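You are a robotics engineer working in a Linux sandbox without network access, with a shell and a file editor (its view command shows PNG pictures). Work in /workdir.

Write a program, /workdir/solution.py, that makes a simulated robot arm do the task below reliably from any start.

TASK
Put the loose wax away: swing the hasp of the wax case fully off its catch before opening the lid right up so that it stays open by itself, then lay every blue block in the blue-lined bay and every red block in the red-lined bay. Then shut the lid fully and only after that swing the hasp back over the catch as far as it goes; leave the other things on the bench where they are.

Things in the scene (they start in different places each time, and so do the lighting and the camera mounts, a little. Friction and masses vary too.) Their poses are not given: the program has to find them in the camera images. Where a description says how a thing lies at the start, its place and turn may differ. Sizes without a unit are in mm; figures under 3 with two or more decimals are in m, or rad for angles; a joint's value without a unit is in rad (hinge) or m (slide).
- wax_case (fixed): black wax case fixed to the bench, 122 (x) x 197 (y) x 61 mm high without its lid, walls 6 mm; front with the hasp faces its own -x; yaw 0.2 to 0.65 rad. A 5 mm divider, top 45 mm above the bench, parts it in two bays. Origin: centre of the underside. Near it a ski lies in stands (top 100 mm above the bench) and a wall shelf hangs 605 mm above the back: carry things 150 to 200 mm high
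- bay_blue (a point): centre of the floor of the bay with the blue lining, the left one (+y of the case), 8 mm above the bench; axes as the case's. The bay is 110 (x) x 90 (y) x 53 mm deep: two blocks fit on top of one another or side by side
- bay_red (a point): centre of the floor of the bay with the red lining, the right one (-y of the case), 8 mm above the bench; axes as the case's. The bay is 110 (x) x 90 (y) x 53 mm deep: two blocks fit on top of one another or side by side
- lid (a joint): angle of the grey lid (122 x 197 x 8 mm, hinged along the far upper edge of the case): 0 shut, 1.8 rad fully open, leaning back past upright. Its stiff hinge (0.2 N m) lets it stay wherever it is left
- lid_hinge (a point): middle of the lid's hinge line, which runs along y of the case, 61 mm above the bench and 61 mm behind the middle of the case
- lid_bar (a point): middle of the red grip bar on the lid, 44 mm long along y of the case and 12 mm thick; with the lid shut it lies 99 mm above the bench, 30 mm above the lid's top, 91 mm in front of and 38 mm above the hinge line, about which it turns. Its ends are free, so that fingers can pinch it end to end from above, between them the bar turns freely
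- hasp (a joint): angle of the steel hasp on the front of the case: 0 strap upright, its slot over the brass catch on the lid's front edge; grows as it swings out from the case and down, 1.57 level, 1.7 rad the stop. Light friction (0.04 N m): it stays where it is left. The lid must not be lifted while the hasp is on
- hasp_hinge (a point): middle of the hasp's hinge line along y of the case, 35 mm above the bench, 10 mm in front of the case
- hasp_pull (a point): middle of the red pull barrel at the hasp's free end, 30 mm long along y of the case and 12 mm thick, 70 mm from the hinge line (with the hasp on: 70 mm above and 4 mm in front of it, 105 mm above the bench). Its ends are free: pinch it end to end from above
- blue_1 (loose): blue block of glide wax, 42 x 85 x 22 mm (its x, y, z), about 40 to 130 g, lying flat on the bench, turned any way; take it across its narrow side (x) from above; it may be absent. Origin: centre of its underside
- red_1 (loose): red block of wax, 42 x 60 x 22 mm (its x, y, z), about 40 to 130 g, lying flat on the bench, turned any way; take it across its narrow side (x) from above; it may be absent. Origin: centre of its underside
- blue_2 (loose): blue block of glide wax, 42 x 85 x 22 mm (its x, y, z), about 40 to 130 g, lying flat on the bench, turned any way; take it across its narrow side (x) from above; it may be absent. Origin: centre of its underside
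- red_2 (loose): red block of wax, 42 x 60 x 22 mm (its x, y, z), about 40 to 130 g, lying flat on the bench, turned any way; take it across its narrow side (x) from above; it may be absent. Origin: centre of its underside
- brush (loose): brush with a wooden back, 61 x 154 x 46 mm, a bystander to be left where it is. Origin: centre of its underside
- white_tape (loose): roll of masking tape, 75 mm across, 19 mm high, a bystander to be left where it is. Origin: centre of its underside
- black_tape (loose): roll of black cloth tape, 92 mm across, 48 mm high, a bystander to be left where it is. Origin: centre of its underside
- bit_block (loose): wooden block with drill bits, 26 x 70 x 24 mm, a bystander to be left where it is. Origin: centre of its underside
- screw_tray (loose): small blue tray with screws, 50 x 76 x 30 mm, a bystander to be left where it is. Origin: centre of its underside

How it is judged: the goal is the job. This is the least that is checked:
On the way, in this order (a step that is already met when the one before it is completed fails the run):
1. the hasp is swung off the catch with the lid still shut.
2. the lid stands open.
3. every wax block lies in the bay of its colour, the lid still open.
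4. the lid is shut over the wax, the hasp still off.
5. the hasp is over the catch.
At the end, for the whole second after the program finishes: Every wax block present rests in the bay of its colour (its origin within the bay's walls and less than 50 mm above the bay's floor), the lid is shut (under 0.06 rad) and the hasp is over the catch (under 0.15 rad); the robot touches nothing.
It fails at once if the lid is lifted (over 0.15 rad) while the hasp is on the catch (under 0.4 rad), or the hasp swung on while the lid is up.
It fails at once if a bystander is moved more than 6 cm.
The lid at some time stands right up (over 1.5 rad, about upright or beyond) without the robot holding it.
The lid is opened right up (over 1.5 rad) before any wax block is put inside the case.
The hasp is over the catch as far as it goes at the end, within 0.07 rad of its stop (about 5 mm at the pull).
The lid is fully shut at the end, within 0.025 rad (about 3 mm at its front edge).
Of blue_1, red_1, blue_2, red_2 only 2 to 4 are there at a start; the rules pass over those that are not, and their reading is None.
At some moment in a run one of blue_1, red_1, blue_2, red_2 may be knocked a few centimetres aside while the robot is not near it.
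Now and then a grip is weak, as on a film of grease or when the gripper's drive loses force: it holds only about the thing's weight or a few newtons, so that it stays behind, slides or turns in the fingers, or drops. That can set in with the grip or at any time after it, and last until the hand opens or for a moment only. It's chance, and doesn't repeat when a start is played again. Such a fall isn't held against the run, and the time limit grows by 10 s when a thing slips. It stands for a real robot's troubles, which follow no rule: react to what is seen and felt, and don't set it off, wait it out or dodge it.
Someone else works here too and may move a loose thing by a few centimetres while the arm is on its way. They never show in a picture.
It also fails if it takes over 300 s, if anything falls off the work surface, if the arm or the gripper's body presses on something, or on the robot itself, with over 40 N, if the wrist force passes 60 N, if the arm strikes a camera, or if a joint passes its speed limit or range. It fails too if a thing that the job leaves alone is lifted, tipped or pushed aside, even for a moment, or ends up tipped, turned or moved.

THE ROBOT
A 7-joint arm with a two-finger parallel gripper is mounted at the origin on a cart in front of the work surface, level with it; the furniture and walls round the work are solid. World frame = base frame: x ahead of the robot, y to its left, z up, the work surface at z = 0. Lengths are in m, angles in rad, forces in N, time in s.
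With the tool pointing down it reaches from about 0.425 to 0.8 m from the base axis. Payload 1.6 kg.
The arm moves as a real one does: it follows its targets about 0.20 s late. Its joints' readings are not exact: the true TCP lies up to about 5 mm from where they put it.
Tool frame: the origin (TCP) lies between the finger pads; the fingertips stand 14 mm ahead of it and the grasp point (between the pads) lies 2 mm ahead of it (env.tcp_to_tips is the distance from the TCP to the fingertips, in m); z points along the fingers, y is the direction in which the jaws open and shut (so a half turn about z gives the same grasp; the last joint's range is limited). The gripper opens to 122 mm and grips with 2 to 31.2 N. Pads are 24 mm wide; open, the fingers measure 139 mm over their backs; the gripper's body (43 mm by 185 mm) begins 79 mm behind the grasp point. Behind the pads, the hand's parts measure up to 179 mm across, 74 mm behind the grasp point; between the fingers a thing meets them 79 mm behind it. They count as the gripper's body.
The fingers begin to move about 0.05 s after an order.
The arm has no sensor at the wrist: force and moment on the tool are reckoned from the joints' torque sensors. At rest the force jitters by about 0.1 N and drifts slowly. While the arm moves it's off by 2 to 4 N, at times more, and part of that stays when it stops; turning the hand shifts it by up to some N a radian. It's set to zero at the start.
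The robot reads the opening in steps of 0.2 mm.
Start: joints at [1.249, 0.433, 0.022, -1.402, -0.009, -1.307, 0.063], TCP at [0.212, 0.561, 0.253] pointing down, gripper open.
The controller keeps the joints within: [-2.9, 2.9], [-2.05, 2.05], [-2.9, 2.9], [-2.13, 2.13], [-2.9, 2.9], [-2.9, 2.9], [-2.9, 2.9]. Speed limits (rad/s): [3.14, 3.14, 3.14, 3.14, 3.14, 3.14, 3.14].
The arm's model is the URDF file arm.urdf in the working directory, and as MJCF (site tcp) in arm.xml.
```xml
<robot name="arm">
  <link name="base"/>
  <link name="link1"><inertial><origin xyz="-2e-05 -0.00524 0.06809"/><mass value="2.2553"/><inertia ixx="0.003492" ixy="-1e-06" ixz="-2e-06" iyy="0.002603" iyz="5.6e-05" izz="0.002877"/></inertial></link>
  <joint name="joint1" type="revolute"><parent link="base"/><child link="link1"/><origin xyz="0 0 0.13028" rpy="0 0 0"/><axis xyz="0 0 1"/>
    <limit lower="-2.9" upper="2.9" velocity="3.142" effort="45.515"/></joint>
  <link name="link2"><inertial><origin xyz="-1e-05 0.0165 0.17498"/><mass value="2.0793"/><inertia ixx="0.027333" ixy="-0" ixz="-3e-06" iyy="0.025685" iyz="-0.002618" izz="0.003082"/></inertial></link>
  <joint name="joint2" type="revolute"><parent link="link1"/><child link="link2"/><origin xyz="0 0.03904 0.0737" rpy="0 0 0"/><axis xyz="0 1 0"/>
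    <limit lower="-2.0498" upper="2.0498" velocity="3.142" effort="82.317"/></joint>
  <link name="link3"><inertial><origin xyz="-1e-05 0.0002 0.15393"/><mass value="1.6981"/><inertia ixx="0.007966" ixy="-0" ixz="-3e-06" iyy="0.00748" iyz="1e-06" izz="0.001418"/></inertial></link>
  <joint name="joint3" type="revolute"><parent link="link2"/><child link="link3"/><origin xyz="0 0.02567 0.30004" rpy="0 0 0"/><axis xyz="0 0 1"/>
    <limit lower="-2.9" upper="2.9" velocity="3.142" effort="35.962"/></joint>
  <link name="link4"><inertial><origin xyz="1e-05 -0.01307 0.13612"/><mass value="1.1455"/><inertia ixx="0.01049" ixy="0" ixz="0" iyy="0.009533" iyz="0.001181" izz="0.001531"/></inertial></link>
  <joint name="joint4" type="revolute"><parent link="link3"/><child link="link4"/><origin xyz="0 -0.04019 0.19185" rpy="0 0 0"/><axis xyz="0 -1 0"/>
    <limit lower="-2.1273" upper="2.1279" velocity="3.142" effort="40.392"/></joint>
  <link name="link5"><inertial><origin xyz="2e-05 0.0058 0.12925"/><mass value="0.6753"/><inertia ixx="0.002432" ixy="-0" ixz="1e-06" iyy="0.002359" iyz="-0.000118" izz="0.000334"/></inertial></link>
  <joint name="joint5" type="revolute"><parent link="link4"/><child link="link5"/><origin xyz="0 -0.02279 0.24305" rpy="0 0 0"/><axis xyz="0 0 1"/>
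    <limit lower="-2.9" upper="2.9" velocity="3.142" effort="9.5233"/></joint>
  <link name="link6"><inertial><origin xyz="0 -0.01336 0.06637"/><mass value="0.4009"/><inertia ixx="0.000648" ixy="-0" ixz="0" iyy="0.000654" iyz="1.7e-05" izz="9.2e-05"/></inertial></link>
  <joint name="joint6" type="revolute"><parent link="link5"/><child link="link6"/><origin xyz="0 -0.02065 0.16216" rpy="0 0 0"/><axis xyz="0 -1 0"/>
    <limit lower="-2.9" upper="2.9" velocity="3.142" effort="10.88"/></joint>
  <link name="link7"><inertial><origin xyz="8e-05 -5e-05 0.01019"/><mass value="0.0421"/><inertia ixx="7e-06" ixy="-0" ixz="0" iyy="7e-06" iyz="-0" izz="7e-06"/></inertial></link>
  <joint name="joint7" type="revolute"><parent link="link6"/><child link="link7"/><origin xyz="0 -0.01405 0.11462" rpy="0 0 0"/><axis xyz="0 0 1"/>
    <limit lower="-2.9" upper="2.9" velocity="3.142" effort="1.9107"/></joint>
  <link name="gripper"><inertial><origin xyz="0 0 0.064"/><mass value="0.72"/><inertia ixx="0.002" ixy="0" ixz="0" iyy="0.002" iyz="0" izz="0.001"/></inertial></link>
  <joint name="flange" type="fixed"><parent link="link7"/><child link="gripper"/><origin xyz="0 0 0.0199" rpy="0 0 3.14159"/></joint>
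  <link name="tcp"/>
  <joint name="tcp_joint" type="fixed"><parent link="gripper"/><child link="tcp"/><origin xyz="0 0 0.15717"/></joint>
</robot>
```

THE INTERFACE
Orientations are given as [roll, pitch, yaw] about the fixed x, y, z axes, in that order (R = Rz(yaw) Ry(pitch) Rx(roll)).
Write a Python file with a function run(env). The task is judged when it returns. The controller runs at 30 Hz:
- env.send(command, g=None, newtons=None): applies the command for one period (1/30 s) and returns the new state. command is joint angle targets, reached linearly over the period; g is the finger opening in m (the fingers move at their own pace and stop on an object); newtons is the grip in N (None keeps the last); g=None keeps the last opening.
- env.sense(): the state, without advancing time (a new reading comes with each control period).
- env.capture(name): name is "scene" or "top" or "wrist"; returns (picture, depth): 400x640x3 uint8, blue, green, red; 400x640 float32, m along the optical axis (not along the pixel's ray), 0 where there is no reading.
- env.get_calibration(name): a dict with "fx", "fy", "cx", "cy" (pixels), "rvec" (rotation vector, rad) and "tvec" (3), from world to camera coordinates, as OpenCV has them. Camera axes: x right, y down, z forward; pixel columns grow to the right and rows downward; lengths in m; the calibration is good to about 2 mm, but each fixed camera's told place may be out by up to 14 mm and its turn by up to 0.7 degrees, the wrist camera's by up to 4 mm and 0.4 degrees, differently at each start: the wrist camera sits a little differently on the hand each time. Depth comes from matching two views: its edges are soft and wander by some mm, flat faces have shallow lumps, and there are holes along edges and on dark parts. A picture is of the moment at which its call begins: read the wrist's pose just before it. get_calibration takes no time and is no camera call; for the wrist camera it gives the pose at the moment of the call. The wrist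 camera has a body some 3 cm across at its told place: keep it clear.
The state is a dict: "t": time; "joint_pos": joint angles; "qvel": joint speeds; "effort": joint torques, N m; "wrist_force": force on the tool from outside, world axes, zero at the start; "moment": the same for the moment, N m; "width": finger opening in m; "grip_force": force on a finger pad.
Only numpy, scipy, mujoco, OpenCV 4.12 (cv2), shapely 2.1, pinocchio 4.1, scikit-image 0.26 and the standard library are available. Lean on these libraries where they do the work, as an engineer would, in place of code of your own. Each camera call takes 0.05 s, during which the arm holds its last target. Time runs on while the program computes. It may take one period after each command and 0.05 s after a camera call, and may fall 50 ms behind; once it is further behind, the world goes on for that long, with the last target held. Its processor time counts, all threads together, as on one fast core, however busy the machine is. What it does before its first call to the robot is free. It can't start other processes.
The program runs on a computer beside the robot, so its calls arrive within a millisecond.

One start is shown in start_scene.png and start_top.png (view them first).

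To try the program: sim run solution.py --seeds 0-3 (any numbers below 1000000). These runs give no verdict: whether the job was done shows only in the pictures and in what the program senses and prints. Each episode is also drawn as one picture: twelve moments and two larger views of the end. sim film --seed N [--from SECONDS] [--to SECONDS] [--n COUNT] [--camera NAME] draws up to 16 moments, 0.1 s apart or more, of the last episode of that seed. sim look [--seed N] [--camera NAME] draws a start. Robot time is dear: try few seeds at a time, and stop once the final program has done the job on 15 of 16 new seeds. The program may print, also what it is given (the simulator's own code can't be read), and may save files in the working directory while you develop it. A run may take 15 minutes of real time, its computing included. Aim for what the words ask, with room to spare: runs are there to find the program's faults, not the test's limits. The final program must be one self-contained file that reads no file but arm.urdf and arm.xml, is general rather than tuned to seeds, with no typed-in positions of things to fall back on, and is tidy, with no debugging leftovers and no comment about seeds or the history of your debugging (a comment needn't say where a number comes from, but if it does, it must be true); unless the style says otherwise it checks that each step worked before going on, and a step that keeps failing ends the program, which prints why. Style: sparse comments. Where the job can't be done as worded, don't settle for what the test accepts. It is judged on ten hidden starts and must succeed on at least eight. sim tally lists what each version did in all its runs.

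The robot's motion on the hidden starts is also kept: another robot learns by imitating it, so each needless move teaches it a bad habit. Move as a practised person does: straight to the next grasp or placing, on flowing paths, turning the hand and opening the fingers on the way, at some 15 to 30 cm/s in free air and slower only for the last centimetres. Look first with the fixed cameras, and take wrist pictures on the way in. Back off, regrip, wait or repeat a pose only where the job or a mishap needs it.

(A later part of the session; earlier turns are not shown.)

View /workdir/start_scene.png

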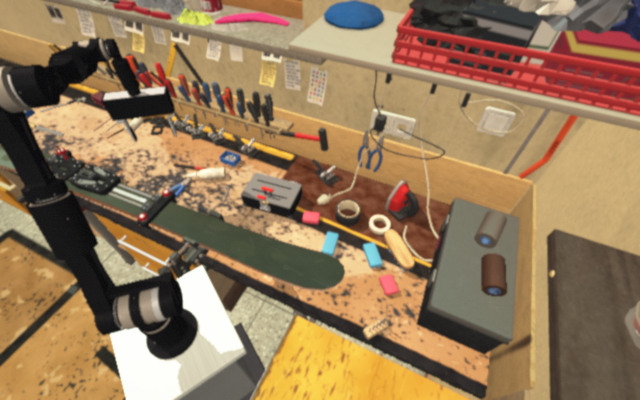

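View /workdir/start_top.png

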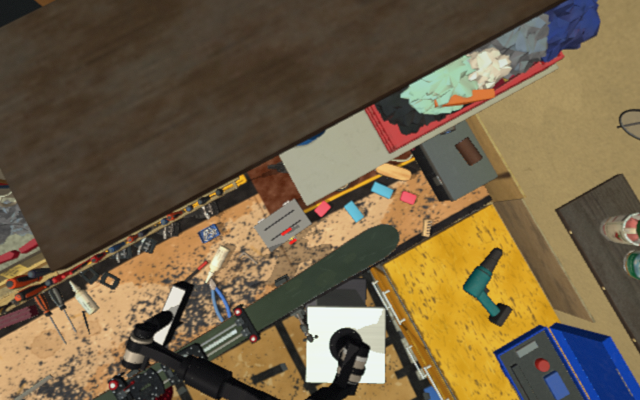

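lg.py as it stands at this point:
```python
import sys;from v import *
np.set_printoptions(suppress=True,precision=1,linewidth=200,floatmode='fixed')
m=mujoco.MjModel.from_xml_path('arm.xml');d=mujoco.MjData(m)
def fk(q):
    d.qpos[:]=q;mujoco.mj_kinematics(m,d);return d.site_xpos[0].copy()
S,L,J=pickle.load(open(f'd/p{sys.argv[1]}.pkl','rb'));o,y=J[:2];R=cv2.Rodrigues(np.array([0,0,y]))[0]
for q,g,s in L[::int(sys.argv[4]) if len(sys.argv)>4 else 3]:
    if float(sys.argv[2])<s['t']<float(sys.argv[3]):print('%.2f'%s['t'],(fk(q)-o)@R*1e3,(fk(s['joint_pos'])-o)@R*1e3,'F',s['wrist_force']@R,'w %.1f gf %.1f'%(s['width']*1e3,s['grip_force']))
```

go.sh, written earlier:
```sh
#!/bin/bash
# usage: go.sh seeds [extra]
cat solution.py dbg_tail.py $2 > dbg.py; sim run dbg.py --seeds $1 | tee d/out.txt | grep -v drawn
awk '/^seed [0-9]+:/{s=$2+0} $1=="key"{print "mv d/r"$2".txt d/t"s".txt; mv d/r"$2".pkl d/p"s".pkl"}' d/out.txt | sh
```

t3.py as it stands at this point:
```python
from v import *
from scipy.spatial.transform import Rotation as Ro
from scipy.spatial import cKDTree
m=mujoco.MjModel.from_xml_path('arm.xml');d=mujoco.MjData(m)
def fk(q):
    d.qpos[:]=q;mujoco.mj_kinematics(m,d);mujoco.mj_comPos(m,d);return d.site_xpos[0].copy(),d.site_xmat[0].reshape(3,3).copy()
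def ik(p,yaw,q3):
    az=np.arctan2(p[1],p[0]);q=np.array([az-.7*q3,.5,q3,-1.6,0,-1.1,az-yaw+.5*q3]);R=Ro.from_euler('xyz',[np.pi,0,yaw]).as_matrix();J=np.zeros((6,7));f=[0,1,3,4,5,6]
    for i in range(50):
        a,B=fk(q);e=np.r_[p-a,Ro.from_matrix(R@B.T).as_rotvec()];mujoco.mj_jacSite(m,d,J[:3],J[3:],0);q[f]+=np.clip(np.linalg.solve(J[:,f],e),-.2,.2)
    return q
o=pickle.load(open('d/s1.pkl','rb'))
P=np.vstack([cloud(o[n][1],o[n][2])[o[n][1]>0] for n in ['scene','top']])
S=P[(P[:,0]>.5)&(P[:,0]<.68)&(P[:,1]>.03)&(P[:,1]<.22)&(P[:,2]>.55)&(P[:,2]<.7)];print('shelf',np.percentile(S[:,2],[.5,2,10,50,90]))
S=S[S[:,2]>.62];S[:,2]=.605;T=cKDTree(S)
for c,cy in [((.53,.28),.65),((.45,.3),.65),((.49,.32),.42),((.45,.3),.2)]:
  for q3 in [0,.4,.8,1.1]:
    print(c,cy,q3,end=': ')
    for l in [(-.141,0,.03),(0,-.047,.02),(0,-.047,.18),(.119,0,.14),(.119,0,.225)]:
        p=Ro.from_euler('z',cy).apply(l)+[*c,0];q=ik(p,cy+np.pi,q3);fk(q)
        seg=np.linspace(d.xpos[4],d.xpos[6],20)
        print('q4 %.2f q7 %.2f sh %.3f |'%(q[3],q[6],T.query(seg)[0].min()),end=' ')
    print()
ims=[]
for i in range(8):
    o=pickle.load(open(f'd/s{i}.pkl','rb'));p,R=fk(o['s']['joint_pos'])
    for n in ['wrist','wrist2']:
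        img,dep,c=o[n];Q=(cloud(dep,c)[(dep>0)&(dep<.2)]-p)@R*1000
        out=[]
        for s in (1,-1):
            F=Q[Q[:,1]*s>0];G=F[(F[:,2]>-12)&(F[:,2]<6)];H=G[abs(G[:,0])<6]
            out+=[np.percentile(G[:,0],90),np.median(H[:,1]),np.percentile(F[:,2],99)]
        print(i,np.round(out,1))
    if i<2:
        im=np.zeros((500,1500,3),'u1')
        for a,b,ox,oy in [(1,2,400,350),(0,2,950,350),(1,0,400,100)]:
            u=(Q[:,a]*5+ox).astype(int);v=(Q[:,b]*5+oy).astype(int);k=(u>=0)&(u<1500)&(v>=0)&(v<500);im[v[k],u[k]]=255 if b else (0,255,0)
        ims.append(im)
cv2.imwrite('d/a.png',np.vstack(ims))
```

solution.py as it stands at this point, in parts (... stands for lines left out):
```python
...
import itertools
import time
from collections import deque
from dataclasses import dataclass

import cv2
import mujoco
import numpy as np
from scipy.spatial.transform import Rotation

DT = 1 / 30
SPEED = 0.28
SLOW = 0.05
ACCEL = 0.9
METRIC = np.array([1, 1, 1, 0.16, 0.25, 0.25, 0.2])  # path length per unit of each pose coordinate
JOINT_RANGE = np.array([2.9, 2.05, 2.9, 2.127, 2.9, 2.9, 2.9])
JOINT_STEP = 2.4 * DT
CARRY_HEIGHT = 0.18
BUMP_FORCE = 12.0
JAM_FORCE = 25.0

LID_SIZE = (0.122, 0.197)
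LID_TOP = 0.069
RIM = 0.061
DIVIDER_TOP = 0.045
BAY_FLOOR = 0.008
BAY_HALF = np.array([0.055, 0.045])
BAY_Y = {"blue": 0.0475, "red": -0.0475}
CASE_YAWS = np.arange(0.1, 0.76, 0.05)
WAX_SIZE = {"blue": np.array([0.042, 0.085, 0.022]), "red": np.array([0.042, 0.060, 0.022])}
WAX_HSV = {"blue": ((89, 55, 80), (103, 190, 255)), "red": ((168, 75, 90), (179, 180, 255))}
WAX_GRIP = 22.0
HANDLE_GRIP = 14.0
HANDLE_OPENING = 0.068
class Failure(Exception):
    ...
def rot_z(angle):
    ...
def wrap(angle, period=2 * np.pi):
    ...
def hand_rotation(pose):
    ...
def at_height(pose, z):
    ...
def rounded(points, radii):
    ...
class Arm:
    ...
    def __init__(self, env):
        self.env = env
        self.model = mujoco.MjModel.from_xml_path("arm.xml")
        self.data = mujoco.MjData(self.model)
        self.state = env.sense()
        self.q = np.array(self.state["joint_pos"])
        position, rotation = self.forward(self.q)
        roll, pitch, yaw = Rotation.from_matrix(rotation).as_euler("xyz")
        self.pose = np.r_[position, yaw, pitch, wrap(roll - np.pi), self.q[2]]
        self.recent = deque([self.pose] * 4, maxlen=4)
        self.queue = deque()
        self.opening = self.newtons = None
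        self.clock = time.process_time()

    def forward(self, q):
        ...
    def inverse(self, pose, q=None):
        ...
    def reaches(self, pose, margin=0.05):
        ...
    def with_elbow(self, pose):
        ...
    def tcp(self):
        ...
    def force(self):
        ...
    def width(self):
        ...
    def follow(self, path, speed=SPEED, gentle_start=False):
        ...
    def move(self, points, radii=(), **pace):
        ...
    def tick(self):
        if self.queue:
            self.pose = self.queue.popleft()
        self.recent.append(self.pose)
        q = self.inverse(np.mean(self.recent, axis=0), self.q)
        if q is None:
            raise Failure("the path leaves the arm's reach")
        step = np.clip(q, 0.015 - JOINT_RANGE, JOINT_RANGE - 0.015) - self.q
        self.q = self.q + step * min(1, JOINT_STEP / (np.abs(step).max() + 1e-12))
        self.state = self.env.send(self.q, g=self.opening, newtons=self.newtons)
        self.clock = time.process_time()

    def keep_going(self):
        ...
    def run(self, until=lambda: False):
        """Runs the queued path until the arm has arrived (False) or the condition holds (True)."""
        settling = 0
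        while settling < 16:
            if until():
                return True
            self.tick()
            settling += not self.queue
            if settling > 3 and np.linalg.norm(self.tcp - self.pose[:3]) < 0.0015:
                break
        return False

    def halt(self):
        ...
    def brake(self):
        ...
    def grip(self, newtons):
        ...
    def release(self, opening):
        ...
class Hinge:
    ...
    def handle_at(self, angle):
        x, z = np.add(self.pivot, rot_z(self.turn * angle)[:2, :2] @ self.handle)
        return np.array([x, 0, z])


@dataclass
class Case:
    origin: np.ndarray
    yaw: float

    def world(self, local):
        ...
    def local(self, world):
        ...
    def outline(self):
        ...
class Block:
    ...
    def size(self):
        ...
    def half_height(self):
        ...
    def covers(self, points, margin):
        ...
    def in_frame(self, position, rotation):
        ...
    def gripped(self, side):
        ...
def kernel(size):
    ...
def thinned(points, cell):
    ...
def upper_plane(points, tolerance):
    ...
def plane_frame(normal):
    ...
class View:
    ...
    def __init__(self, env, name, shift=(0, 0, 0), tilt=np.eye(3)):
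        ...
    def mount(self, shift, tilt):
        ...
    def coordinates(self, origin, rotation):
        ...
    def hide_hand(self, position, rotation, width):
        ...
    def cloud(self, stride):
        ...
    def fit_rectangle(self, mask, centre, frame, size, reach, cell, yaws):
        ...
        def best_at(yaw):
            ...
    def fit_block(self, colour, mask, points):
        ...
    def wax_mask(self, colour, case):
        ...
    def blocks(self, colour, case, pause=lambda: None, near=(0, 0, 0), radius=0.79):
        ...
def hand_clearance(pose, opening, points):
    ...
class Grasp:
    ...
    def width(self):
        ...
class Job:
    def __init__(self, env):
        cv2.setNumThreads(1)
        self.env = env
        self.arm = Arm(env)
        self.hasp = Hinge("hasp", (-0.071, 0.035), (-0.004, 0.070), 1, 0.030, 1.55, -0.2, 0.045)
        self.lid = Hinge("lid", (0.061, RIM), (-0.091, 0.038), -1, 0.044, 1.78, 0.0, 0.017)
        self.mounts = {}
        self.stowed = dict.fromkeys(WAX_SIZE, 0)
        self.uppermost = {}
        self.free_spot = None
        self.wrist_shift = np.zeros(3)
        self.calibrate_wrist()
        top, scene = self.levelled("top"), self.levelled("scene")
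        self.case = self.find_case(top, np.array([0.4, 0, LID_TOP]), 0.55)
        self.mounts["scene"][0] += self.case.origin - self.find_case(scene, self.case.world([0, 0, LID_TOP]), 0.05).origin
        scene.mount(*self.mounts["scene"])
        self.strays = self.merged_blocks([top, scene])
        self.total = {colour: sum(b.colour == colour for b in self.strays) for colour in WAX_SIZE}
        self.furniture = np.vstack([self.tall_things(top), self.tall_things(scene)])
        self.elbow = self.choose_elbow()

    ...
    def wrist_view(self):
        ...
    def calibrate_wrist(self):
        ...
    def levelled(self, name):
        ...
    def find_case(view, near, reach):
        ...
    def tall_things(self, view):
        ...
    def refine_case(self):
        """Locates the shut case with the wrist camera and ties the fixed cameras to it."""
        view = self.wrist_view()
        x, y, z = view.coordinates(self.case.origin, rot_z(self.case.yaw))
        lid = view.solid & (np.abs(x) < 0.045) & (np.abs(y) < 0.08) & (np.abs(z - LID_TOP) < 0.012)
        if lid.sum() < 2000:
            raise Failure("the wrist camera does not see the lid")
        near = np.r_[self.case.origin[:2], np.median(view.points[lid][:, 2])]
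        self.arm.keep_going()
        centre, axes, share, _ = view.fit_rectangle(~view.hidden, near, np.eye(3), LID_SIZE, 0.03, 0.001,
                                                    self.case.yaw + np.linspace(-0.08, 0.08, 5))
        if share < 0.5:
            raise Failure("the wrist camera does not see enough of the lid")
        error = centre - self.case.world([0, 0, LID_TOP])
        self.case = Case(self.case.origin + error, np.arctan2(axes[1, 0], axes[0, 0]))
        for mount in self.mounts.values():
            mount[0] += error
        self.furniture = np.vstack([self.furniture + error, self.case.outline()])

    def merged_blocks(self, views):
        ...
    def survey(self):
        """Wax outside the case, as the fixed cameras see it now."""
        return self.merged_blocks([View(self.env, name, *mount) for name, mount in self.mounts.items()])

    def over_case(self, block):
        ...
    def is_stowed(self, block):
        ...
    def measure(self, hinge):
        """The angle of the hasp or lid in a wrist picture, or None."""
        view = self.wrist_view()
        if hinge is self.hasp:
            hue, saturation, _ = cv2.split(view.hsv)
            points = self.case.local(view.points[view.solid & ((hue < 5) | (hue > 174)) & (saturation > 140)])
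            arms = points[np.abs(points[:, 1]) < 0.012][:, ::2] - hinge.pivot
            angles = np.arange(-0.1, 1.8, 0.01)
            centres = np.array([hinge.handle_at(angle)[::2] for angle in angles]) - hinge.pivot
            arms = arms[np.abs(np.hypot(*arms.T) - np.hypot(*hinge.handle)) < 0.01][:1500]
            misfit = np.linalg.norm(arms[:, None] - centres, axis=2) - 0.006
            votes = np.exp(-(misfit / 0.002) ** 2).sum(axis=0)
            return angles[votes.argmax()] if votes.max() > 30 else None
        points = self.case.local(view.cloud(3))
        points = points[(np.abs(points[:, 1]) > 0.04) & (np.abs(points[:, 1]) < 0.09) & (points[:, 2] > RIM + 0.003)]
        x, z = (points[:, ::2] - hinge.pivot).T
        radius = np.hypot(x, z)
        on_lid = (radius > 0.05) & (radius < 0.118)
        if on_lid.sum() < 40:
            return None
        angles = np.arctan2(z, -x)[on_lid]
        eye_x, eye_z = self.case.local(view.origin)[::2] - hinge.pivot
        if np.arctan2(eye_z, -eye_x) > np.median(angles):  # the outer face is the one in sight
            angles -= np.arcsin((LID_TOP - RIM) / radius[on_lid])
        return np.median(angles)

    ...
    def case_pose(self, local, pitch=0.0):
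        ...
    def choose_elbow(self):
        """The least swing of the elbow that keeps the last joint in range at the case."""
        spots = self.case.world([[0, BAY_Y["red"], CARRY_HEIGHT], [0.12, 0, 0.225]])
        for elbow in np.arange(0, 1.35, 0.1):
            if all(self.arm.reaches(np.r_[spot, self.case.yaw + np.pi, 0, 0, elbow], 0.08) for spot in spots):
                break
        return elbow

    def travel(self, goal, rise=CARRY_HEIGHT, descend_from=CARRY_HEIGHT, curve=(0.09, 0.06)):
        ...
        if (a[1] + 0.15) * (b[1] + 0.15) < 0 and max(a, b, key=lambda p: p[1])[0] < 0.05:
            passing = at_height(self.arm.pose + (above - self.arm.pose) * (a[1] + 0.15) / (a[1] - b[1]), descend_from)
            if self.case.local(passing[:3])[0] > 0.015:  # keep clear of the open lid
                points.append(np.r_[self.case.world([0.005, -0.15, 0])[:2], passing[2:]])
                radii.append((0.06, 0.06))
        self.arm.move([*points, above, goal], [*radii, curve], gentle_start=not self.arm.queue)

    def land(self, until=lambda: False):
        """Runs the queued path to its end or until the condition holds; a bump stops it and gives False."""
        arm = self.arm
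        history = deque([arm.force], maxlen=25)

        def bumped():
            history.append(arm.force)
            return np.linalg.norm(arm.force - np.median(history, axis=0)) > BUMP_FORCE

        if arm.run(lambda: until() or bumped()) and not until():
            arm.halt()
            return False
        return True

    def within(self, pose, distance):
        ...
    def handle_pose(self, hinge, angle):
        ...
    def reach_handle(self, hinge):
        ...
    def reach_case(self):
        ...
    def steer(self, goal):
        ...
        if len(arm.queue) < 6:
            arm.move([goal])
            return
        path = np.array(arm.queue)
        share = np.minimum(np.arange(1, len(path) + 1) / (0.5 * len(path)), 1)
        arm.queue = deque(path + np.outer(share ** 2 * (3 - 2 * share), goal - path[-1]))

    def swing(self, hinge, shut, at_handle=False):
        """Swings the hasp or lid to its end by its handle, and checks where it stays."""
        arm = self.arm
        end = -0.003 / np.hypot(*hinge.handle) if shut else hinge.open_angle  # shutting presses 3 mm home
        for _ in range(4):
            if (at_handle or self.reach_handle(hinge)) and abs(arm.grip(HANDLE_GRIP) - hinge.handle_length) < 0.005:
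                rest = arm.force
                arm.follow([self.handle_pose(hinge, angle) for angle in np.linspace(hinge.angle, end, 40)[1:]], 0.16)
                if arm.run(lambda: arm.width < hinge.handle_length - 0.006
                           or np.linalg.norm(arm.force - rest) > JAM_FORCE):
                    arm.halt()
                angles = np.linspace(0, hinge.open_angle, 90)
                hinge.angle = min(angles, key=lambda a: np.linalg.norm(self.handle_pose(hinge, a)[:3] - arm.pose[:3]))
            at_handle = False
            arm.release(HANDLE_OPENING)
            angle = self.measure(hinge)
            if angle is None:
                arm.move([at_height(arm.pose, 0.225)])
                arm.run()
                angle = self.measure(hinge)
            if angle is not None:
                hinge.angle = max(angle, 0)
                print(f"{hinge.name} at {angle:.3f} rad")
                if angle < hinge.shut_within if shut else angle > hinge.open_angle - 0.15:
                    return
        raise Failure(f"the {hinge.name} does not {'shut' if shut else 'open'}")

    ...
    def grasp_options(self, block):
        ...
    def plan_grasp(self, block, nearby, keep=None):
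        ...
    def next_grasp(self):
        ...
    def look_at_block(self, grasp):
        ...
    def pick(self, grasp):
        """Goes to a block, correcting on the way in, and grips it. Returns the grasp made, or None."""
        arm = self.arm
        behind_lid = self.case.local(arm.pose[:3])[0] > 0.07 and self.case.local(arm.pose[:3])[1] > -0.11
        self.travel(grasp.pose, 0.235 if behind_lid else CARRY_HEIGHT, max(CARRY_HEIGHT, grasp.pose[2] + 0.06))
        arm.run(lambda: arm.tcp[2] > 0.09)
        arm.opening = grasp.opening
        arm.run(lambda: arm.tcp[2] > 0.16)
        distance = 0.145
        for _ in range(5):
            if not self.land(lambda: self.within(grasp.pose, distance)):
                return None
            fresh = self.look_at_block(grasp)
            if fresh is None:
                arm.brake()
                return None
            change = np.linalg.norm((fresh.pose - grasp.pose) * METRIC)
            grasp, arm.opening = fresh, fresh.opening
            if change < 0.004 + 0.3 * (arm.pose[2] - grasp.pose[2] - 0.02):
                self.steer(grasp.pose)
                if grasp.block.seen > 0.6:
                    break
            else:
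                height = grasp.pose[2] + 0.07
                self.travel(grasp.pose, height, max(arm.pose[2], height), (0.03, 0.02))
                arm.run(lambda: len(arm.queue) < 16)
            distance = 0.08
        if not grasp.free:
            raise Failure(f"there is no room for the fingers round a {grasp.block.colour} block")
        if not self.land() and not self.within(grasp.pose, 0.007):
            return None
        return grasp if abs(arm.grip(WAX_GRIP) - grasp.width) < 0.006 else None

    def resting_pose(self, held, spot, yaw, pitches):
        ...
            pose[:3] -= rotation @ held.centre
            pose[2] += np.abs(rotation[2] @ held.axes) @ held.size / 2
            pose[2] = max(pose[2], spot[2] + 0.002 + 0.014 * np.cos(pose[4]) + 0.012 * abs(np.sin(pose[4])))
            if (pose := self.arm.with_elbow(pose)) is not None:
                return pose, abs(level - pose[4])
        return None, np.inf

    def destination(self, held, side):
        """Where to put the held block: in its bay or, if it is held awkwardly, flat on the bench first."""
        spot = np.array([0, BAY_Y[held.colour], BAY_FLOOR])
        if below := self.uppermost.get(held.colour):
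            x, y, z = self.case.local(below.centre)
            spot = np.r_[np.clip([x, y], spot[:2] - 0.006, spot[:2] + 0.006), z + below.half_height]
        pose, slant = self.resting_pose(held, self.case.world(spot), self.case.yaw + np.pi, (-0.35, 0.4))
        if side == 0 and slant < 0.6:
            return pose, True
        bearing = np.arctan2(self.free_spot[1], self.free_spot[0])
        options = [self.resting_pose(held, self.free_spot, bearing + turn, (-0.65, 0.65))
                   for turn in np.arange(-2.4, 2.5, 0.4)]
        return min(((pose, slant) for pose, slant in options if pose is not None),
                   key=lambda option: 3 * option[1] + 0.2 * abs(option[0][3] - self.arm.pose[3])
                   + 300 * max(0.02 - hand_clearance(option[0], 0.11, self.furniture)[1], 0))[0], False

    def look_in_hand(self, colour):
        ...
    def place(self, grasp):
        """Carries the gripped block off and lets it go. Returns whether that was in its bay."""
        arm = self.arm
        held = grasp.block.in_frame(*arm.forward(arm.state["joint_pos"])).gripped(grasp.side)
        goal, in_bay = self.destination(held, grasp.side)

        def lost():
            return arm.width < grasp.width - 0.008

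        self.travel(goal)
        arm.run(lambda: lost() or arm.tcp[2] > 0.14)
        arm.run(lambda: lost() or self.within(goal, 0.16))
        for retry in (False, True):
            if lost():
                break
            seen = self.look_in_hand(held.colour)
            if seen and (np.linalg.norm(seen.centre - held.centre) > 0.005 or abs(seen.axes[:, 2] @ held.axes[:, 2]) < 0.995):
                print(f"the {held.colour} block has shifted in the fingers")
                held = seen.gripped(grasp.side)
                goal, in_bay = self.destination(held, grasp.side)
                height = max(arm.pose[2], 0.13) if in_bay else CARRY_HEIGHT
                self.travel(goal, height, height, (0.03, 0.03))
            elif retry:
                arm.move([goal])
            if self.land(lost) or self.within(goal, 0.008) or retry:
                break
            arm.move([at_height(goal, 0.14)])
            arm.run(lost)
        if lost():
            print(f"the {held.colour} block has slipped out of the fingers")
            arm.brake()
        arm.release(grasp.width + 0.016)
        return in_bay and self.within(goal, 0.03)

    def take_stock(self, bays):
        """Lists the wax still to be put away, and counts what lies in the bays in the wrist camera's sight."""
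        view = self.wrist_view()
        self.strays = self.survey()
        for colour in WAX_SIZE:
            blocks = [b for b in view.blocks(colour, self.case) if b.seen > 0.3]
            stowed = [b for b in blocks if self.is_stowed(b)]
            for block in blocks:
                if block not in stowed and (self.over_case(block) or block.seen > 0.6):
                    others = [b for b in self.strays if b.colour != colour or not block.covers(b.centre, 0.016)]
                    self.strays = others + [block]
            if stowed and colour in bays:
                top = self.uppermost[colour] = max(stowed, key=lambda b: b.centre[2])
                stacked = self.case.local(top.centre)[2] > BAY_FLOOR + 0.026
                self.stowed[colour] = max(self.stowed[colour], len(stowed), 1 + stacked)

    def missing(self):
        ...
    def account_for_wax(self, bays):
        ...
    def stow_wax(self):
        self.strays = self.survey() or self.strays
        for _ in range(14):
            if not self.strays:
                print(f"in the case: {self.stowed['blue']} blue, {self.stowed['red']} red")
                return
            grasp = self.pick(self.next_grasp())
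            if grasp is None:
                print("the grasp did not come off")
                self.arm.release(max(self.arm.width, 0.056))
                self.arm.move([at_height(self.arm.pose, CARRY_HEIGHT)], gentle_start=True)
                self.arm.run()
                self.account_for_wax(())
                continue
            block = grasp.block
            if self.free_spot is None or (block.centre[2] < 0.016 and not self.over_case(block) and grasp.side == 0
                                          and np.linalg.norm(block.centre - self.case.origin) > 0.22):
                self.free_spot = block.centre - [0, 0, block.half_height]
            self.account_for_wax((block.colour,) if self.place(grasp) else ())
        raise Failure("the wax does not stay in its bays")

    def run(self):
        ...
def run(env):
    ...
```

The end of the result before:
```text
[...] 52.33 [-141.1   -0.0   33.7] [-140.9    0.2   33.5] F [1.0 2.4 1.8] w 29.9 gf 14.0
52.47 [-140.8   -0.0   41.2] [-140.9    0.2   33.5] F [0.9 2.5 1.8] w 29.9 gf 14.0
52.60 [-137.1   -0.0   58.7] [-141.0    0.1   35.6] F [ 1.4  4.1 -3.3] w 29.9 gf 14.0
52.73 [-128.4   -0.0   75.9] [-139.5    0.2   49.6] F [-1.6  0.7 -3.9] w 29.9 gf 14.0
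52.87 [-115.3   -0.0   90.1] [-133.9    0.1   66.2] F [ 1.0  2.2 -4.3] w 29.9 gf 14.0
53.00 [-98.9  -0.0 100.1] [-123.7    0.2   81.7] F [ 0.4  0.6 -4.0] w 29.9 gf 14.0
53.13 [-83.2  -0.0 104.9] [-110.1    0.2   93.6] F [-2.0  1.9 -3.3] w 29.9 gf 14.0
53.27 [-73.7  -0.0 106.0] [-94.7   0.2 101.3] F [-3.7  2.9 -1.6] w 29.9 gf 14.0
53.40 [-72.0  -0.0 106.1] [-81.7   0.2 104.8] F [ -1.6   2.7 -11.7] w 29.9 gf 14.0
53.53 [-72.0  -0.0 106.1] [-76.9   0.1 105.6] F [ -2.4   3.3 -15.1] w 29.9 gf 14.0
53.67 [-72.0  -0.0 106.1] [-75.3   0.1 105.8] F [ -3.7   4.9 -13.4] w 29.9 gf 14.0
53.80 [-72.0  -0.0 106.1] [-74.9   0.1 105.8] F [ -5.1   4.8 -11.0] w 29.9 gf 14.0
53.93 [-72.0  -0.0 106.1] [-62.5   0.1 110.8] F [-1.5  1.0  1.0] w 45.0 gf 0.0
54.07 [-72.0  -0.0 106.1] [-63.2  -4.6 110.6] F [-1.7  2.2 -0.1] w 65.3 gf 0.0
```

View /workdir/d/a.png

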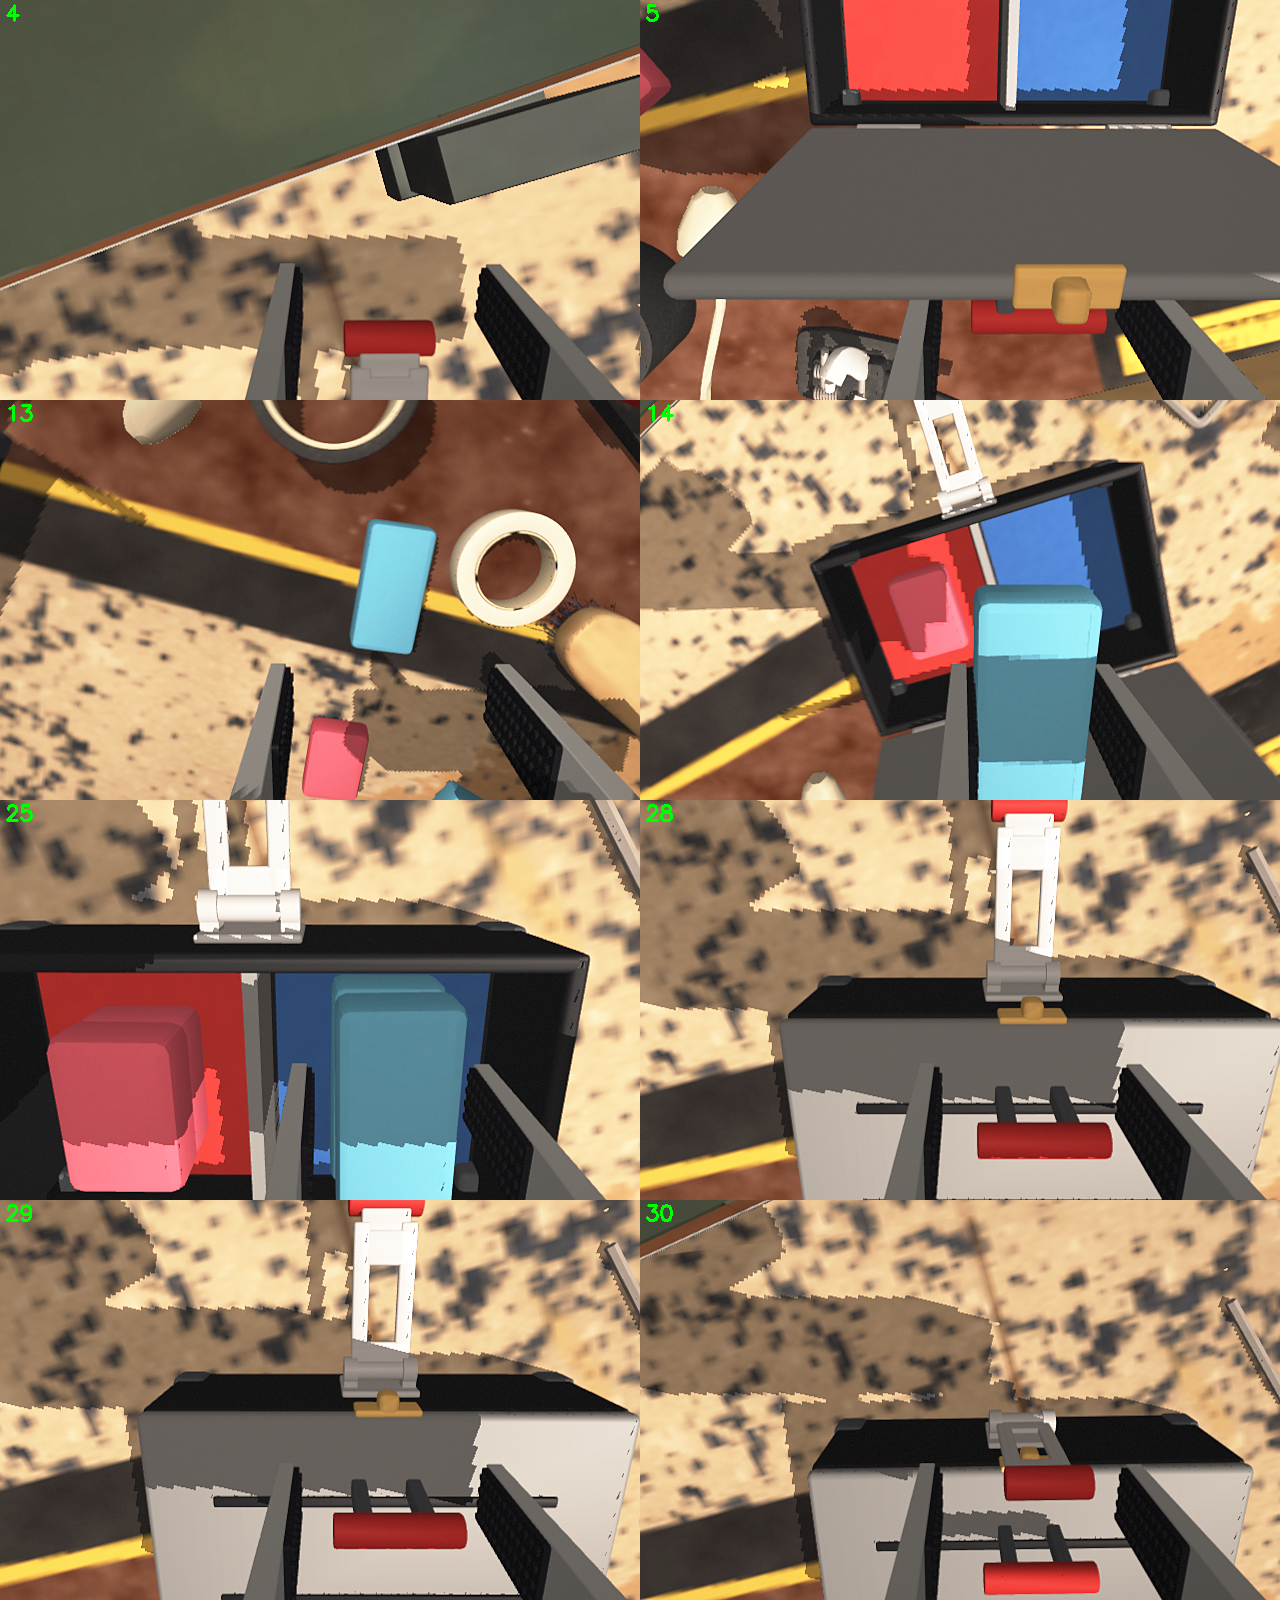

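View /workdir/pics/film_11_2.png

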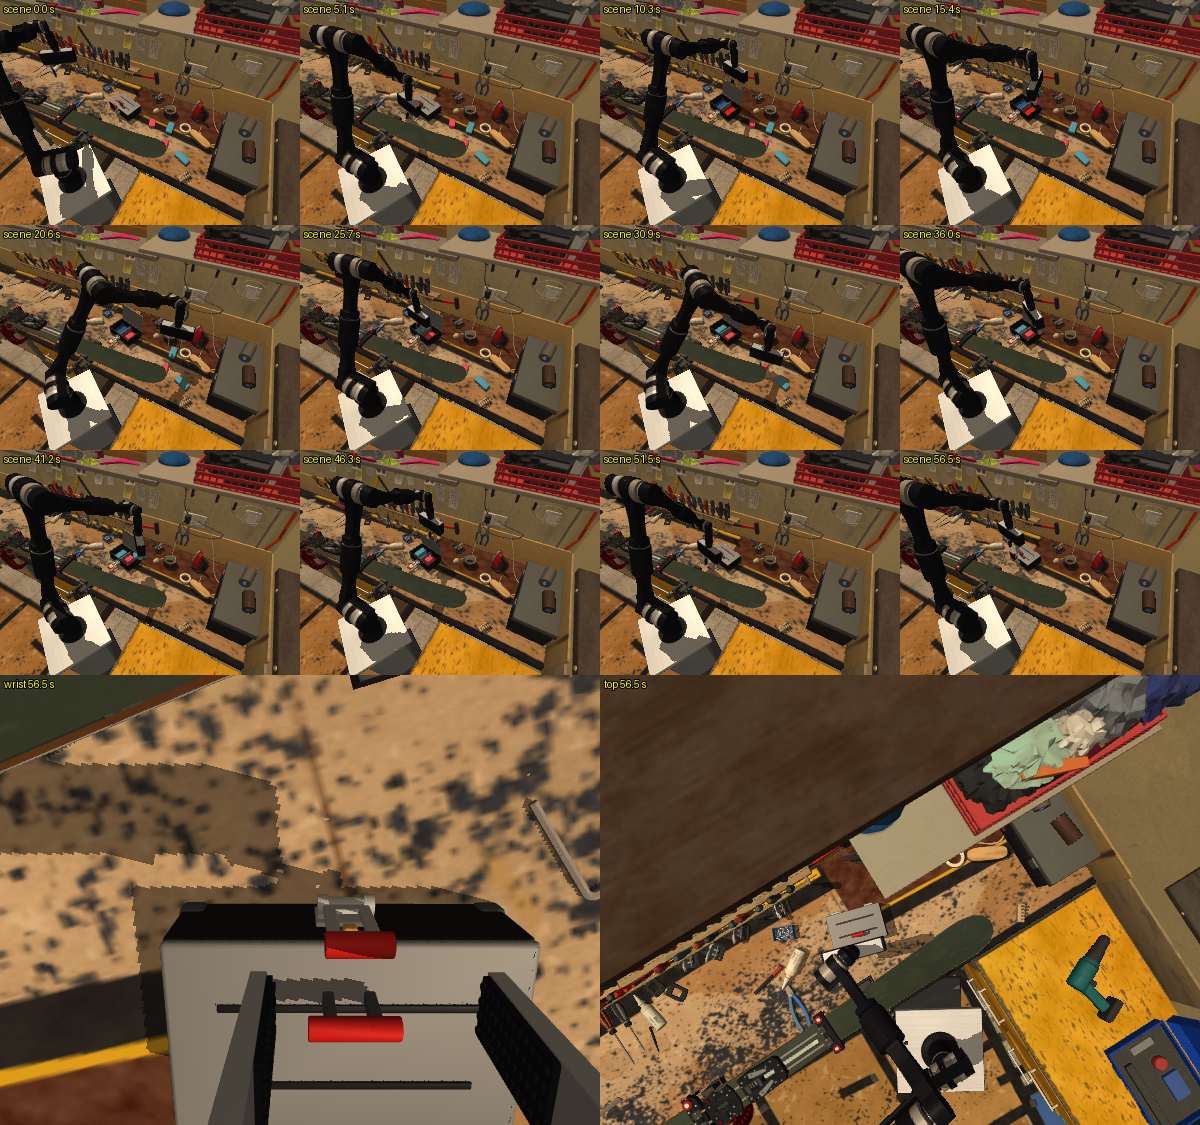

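```bash
cd /workdir; python lg.py 2 21.6 25.9 1 | awk '{print $1,$(NF-2),$NF}' | awk '$3!="22.0"' | head -20; python - <<'E'
s=open('solution.py').read()
def R(a,b):
    global s
    assert s.count(a)==1,(a,s.count(a)); s=s.replace(a,b)
R("1, 1, 1, 0.16,","1, 1, 1, 0.135,")
R("from scipy.spatial.transform","from scipy.spatial import cKDTree\nfrom scipy.spatial.transform")
R("JAM_FORCE = 25.0","JAM_FORCE = 25.0\nSEATING_FORCE = 7.0")
R("        self.opening = self.newtons = None\n","        self.give = np.zeros(7)  # fading offset by which the hand yields to a load\n        self.opening = self.newtons = None\n")
R("        q = self.inverse(np.mean(self.recent, axis=0), self.q)","        self.give *= 0.93\n        q = self.inverse(np.mean(self.recent, axis=0) + self.give, self.q)")
R("self.pose[:3]) < 0.0015","self.pose[:3]) < 0.0025")
R('''        return np.array([x, 0, z])
''','''        return np.array([x, 0, z])

    def angle_of(self, point):
        x, z = point[::2] - self.pivot
        return self.turn * wrap(np.arctan2(z, x) - np.arctan2(self.handle[1], self.handle[0]))

    def outward(self, angle):
        return (self.handle_at(angle) - self.handle_at(angle + np.pi)) / (2 * np.hypot(*self.handle))
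''')
a=s.index("    def swing(");b=s.index("            at_handle = False")
s=s[:a]+'''    def turn_handle(self, hinge, shut):
        """Leads the gripped handle round its arc, yielding along the radius; shutting ends against the stop."""
        arm = self.arm
        rest = arm.force
        end = -0.007 / np.hypot(*hinge.handle) if shut else hinge.open_angle
        arm.follow([self.handle_pose(hinge, angle) for angle in np.linspace(hinge.angle, end, 40)[1:]], 0.15, True)

        def finished():
            hinge.angle = hinge.angle_of(self.case.local(arm.tcp))
            load = (arm.force - rest) @ rot_z(self.case.yaw)
            outward, opening = hinge.outward(hinge.angle), hinge.outward(hinge.angle + np.pi / 2)
            arm.give[:3] += 5e-5 * (load @ outward) * (rot_z(self.case.yaw) @ outward)
            seated = shut and hinge.angle < 0.03 and load @ opening > SEATING_FORCE
            wide_open = not shut and hinge.angle > end - 0.02
            return seated or wide_open or arm.width < hinge.handle_length - 0.006 or np.linalg.norm(load) > JAM_FORCE

        arm.run(finished)
        arm.halt()

    def swing(self, hinge, shut, at_handle=False):
        """Swings the hasp or lid to its end, lets go and checks where it stays."""
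        arm = self.arm
        for _ in range(4):
            if (at_handle or self.reach_handle(hinge)) and abs(arm.grip(HANDLE_GRIP) - hinge.handle_length) < 0.005:
                self.turn_handle(hinge, shut)
'''+s[b:]
R("        self.free_spot = None\n","")
R('''        return self.merged_blocks([View(self.env, name, *mount) for name, mount in self.mounts.items()])
''','''        self.views = []
        for name, mount in self.mounts.items():
            self.views.append(View(self.env, name, *mount))
            self.arm.tick()
        return self.merged_blocks(self.views)

    def free_spot(self, block):
        """A roomy place on the bench, not far from where the block lay."""
        points = np.vstack([view.cloud(2) for view in self.views])
        reach = np.hypot(*points.T[:2])
        height = points[:, 2] - self.case.origin[2]
        spots = thinned(points[(np.abs(height) < 0.004) & (reach > 0.52) & (reach < 0.66) & (points[:, 0] > 0.4)], 0.015)
        things = points[(np.abs(height) > 0.013) & (height < 0.3) & (reach < 0.8) & ~block.covers(points, 0.015)]
        room = cKDTree(things[:, :2]).query(spots[:, :2], k=[3])[0][:, 0]
        best = np.argmax(np.minimum(room, 0.1) - 0.08 * np.linalg.norm(spots - block.centre, axis=1))
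        return np.r_[spots[best, :2], self.case.origin[2]]
''')
R("        self.strays = self.merged_blocks([top, scene])","        self.views = [top, scene]\n        self.strays = self.merged_blocks(self.views)")
R("def destination(self, held, side):","def destination(self, held, grasp):")
R("if side == 0 and slant","if grasp.side == 0 and slant")
s=s.replace("self.destination(held, grasp.side)","self.destination(held, grasp)")
R('''        bearing = np.arctan2(self.free_spot[1], self.free_spot[0])
        options = [self.resting_pose(held, self.free_spot, bearing + turn, (-0.65, 0.65))
                   for turn in np.arange(-2.4, 2.5, 0.4)]
''','''        spot = self.free_spot(grasp.block)
        bearing = np.arctan2(spot[1], spot[0])
        options = [self.resting_pose(held, spot, bearing + turn, (-0.65, 0.65)) for turn in np.arange(-2.4, 2.5, 0.4)]
''')
a=s.index("            block = grasp.block\n            if self.free_spot");b=s.index('        raise Failure("the wax does not stay')
s=s[:a]+"            self.account_for_wax((grasp.block.colour,) if self.place(grasp) else ())\n"+s[b:]
R('''        view = self.wrist_view()
        self.strays = self.survey()
''','''        view = self.wrist_view()
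        self.lift(CARRY_HEIGHT)
        self.strays = self.survey()
''')
R("view.blocks(colour, self.case) if b.seen","view.blocks(colour, self.case, self.arm.keep_going) if b.seen")
R("    def land(self",'''    def lift(self, height):
        if self.arm.pose[2] < height:
            self.arm.move([at_height(self.arm.pose, height)], gentle_start=True)

    def land(self''')
R("                self.arm.move([at_height(self.arm.pose, CARRY_HEIGHT)], gentle_start=True)\n                self.arm.run()","                self.lift(CARRY_HEIGHT)\n                self.arm.run()")
R("        self.strays = self.survey() or","        self.lift(OVER_LID)\n        self.strays = self.survey() or")
R("0.235 if behind_lid","OVER_LID if behind_lid")
R("CARRY_HEIGHT = 0.18\n","CARRY_HEIGHT = 0.18\nOVER_LID = 0.23\n")
R("arm.move([at_height(arm.pose, 0.225)])","self.lift(OVER_LID)")
R("[0.12, 0, 0.225]","[0.12, 0, OVER_LID]")
R("1 + stacked","2 if stacked else 1")
open('solution.py','w').write(s)
E
time ./go.sh 0,1,3,5; python lg.py 3 3.4 5.6 4
```

```text
22.47 41.9 7.9
22.50 41.9 5.7
22.53 41.9 5.3
25.72 42.6 0.0
25.75 46.2 0.0
25.78 51.1 0.0
25.82 54.5 0.0
25.85 56.3 0.0
seed 0: ran (49.32 s)
  peaks (forces smoothed over 0.04 s; joint_speed as a share of its limit): {'wrist_N': 11.49, 'joint_speed': 0.56}
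  printed:
    hasp at 1.550 rad
    lid at 1.777 rad
    the red block has shifted in the fingers
    in the case: 1 blue, 2 red
    lid at -0.003 rad
    hasp at -0.050 rad
    DONE
    key 147304
seed 1: ran (38.2 s)
  peaks (forces smoothed over 0.04 s; joint_speed as a share of its limit): {'wrist_N': 10.39, 'joint_speed': 0.52}
  printed:
    hasp at 1.590 rad
    lid at 1.779 rad
    in the case: 1 blue, 1 red
    lid at -0.005 rad
    hasp at -0.040 rad
    DONE
    key 147994
seed 3: ran (12.6 s)
  peaks (forces smoothed over 0.04 s; joint_speed as a share of its limit): {'wrist_N': 1.03, 'joint_speed': 0.53}
  printed:
    hasp at -0.010 rad
    hasp at -0.010 rad
    hasp at -0.010 rad
    hasp at -0.000 rad
    STOPPED the hasp does not open
    key 131714
seed 5: ran (36.77 s)
  peaks (forces smoothed over 0.04 s; joint_speed as a share of its limit): {'wrist_N': 10.19, 'joint_speed': 0.53}
  printed:
    hasp at 1.550 rad
    lid at 1.766 rad
    the blue block has shifted in the fingers
    in the case: 2 blue, 0 red
    lid at 0.001 rad
    hasp at -0.030 rad
    DONE
    key 143412
4 run
3.43 [-47.1   5.1 122.1] [-46.9   4.1 123.2] F [-3.8 -1.5 -0.9] w 68.1 gf 0.0
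3.57 [-47.1   5.1 122.1] [-47.0   4.8 122.5] F [-3.0 -1.5 -0.6] w 53.0 gf 0.0
3.70 [-47.1   5.1 122.1] [-47.1   5.2 122.2] F [-3.8 -1.4 -1.3] w 27.5 gf 0.0
3.83 [-47.1   5.1 122.1] [-47.1   5.2 122.1] F [-3.4 -1.1 -1.1] w 3.9 gf 0.0
3.97 [-47.1   5.1 122.1] [-47.2   5.3 122.1] F [-3.3 -0.8 -1.2] w 0.5 gf 0.0
4.10 [-47.1   5.1 122.1] [-47.2   5.3 122.1] F [-3.5 -0.8 -1.0] w 4.8 gf 0.0
4.23 [-47.1   5.1 122.1] [-47.2   5.3 122.1] F [-3.5 -0.9 -0.9] w 28.0 gf 0.0
4.37 [-47.1   5.1 122.1] [-47.2   5.3 122.1] F [-3.5 -0.9 -1.0] w 54.0 gf 0.0
4.55 [-47.1   5.1 122.1] [-47.2   5.3 122.1] F [-3.6 -0.9 -0.9] w 67.7 gf 0.0
4.68 [-50.2   4.6 124.7] [-47.2   5.3 122.1] F [-3.5 -0.8 -0.9] w 68.1 gf 0.0
4.82 [-60.1   2.9 132.6] [-49.8   5.8 122.1] F [-1.9  1.0 -0.8] w 68.1 gf 0.0
4.95 [-62.4   2.5 134.4] [-57.0   4.8 128.0] F [-3.1 -0.3 -2.8] w 68.1 gf 0.0
5.08 [-51.7   4.4 126.0] [-60.1   4.5 132.0] F [-1.0 -1.5 -2.3] w 68.1 gf 0.0
5.22 [-47.2   5.1 122.2] [-54.4   6.0 129.8] F [-2.8 -0.1 -2.3] w 68.1 gf 0.0
5.35 [-47.1   5.1 122.1] [-49.8   5.5 125.5] F [-3.0 -0.5 -1.5] w 68.1 gf 0.0
5.48 [-47.1   5.1 122.1] [-47.8   3.7 123.4] F [-2.9 -0.9 -0.5] w 68.1 gf 0.0

real	0m55.902s
user	0m0.052s
sys	0m0.015s
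```

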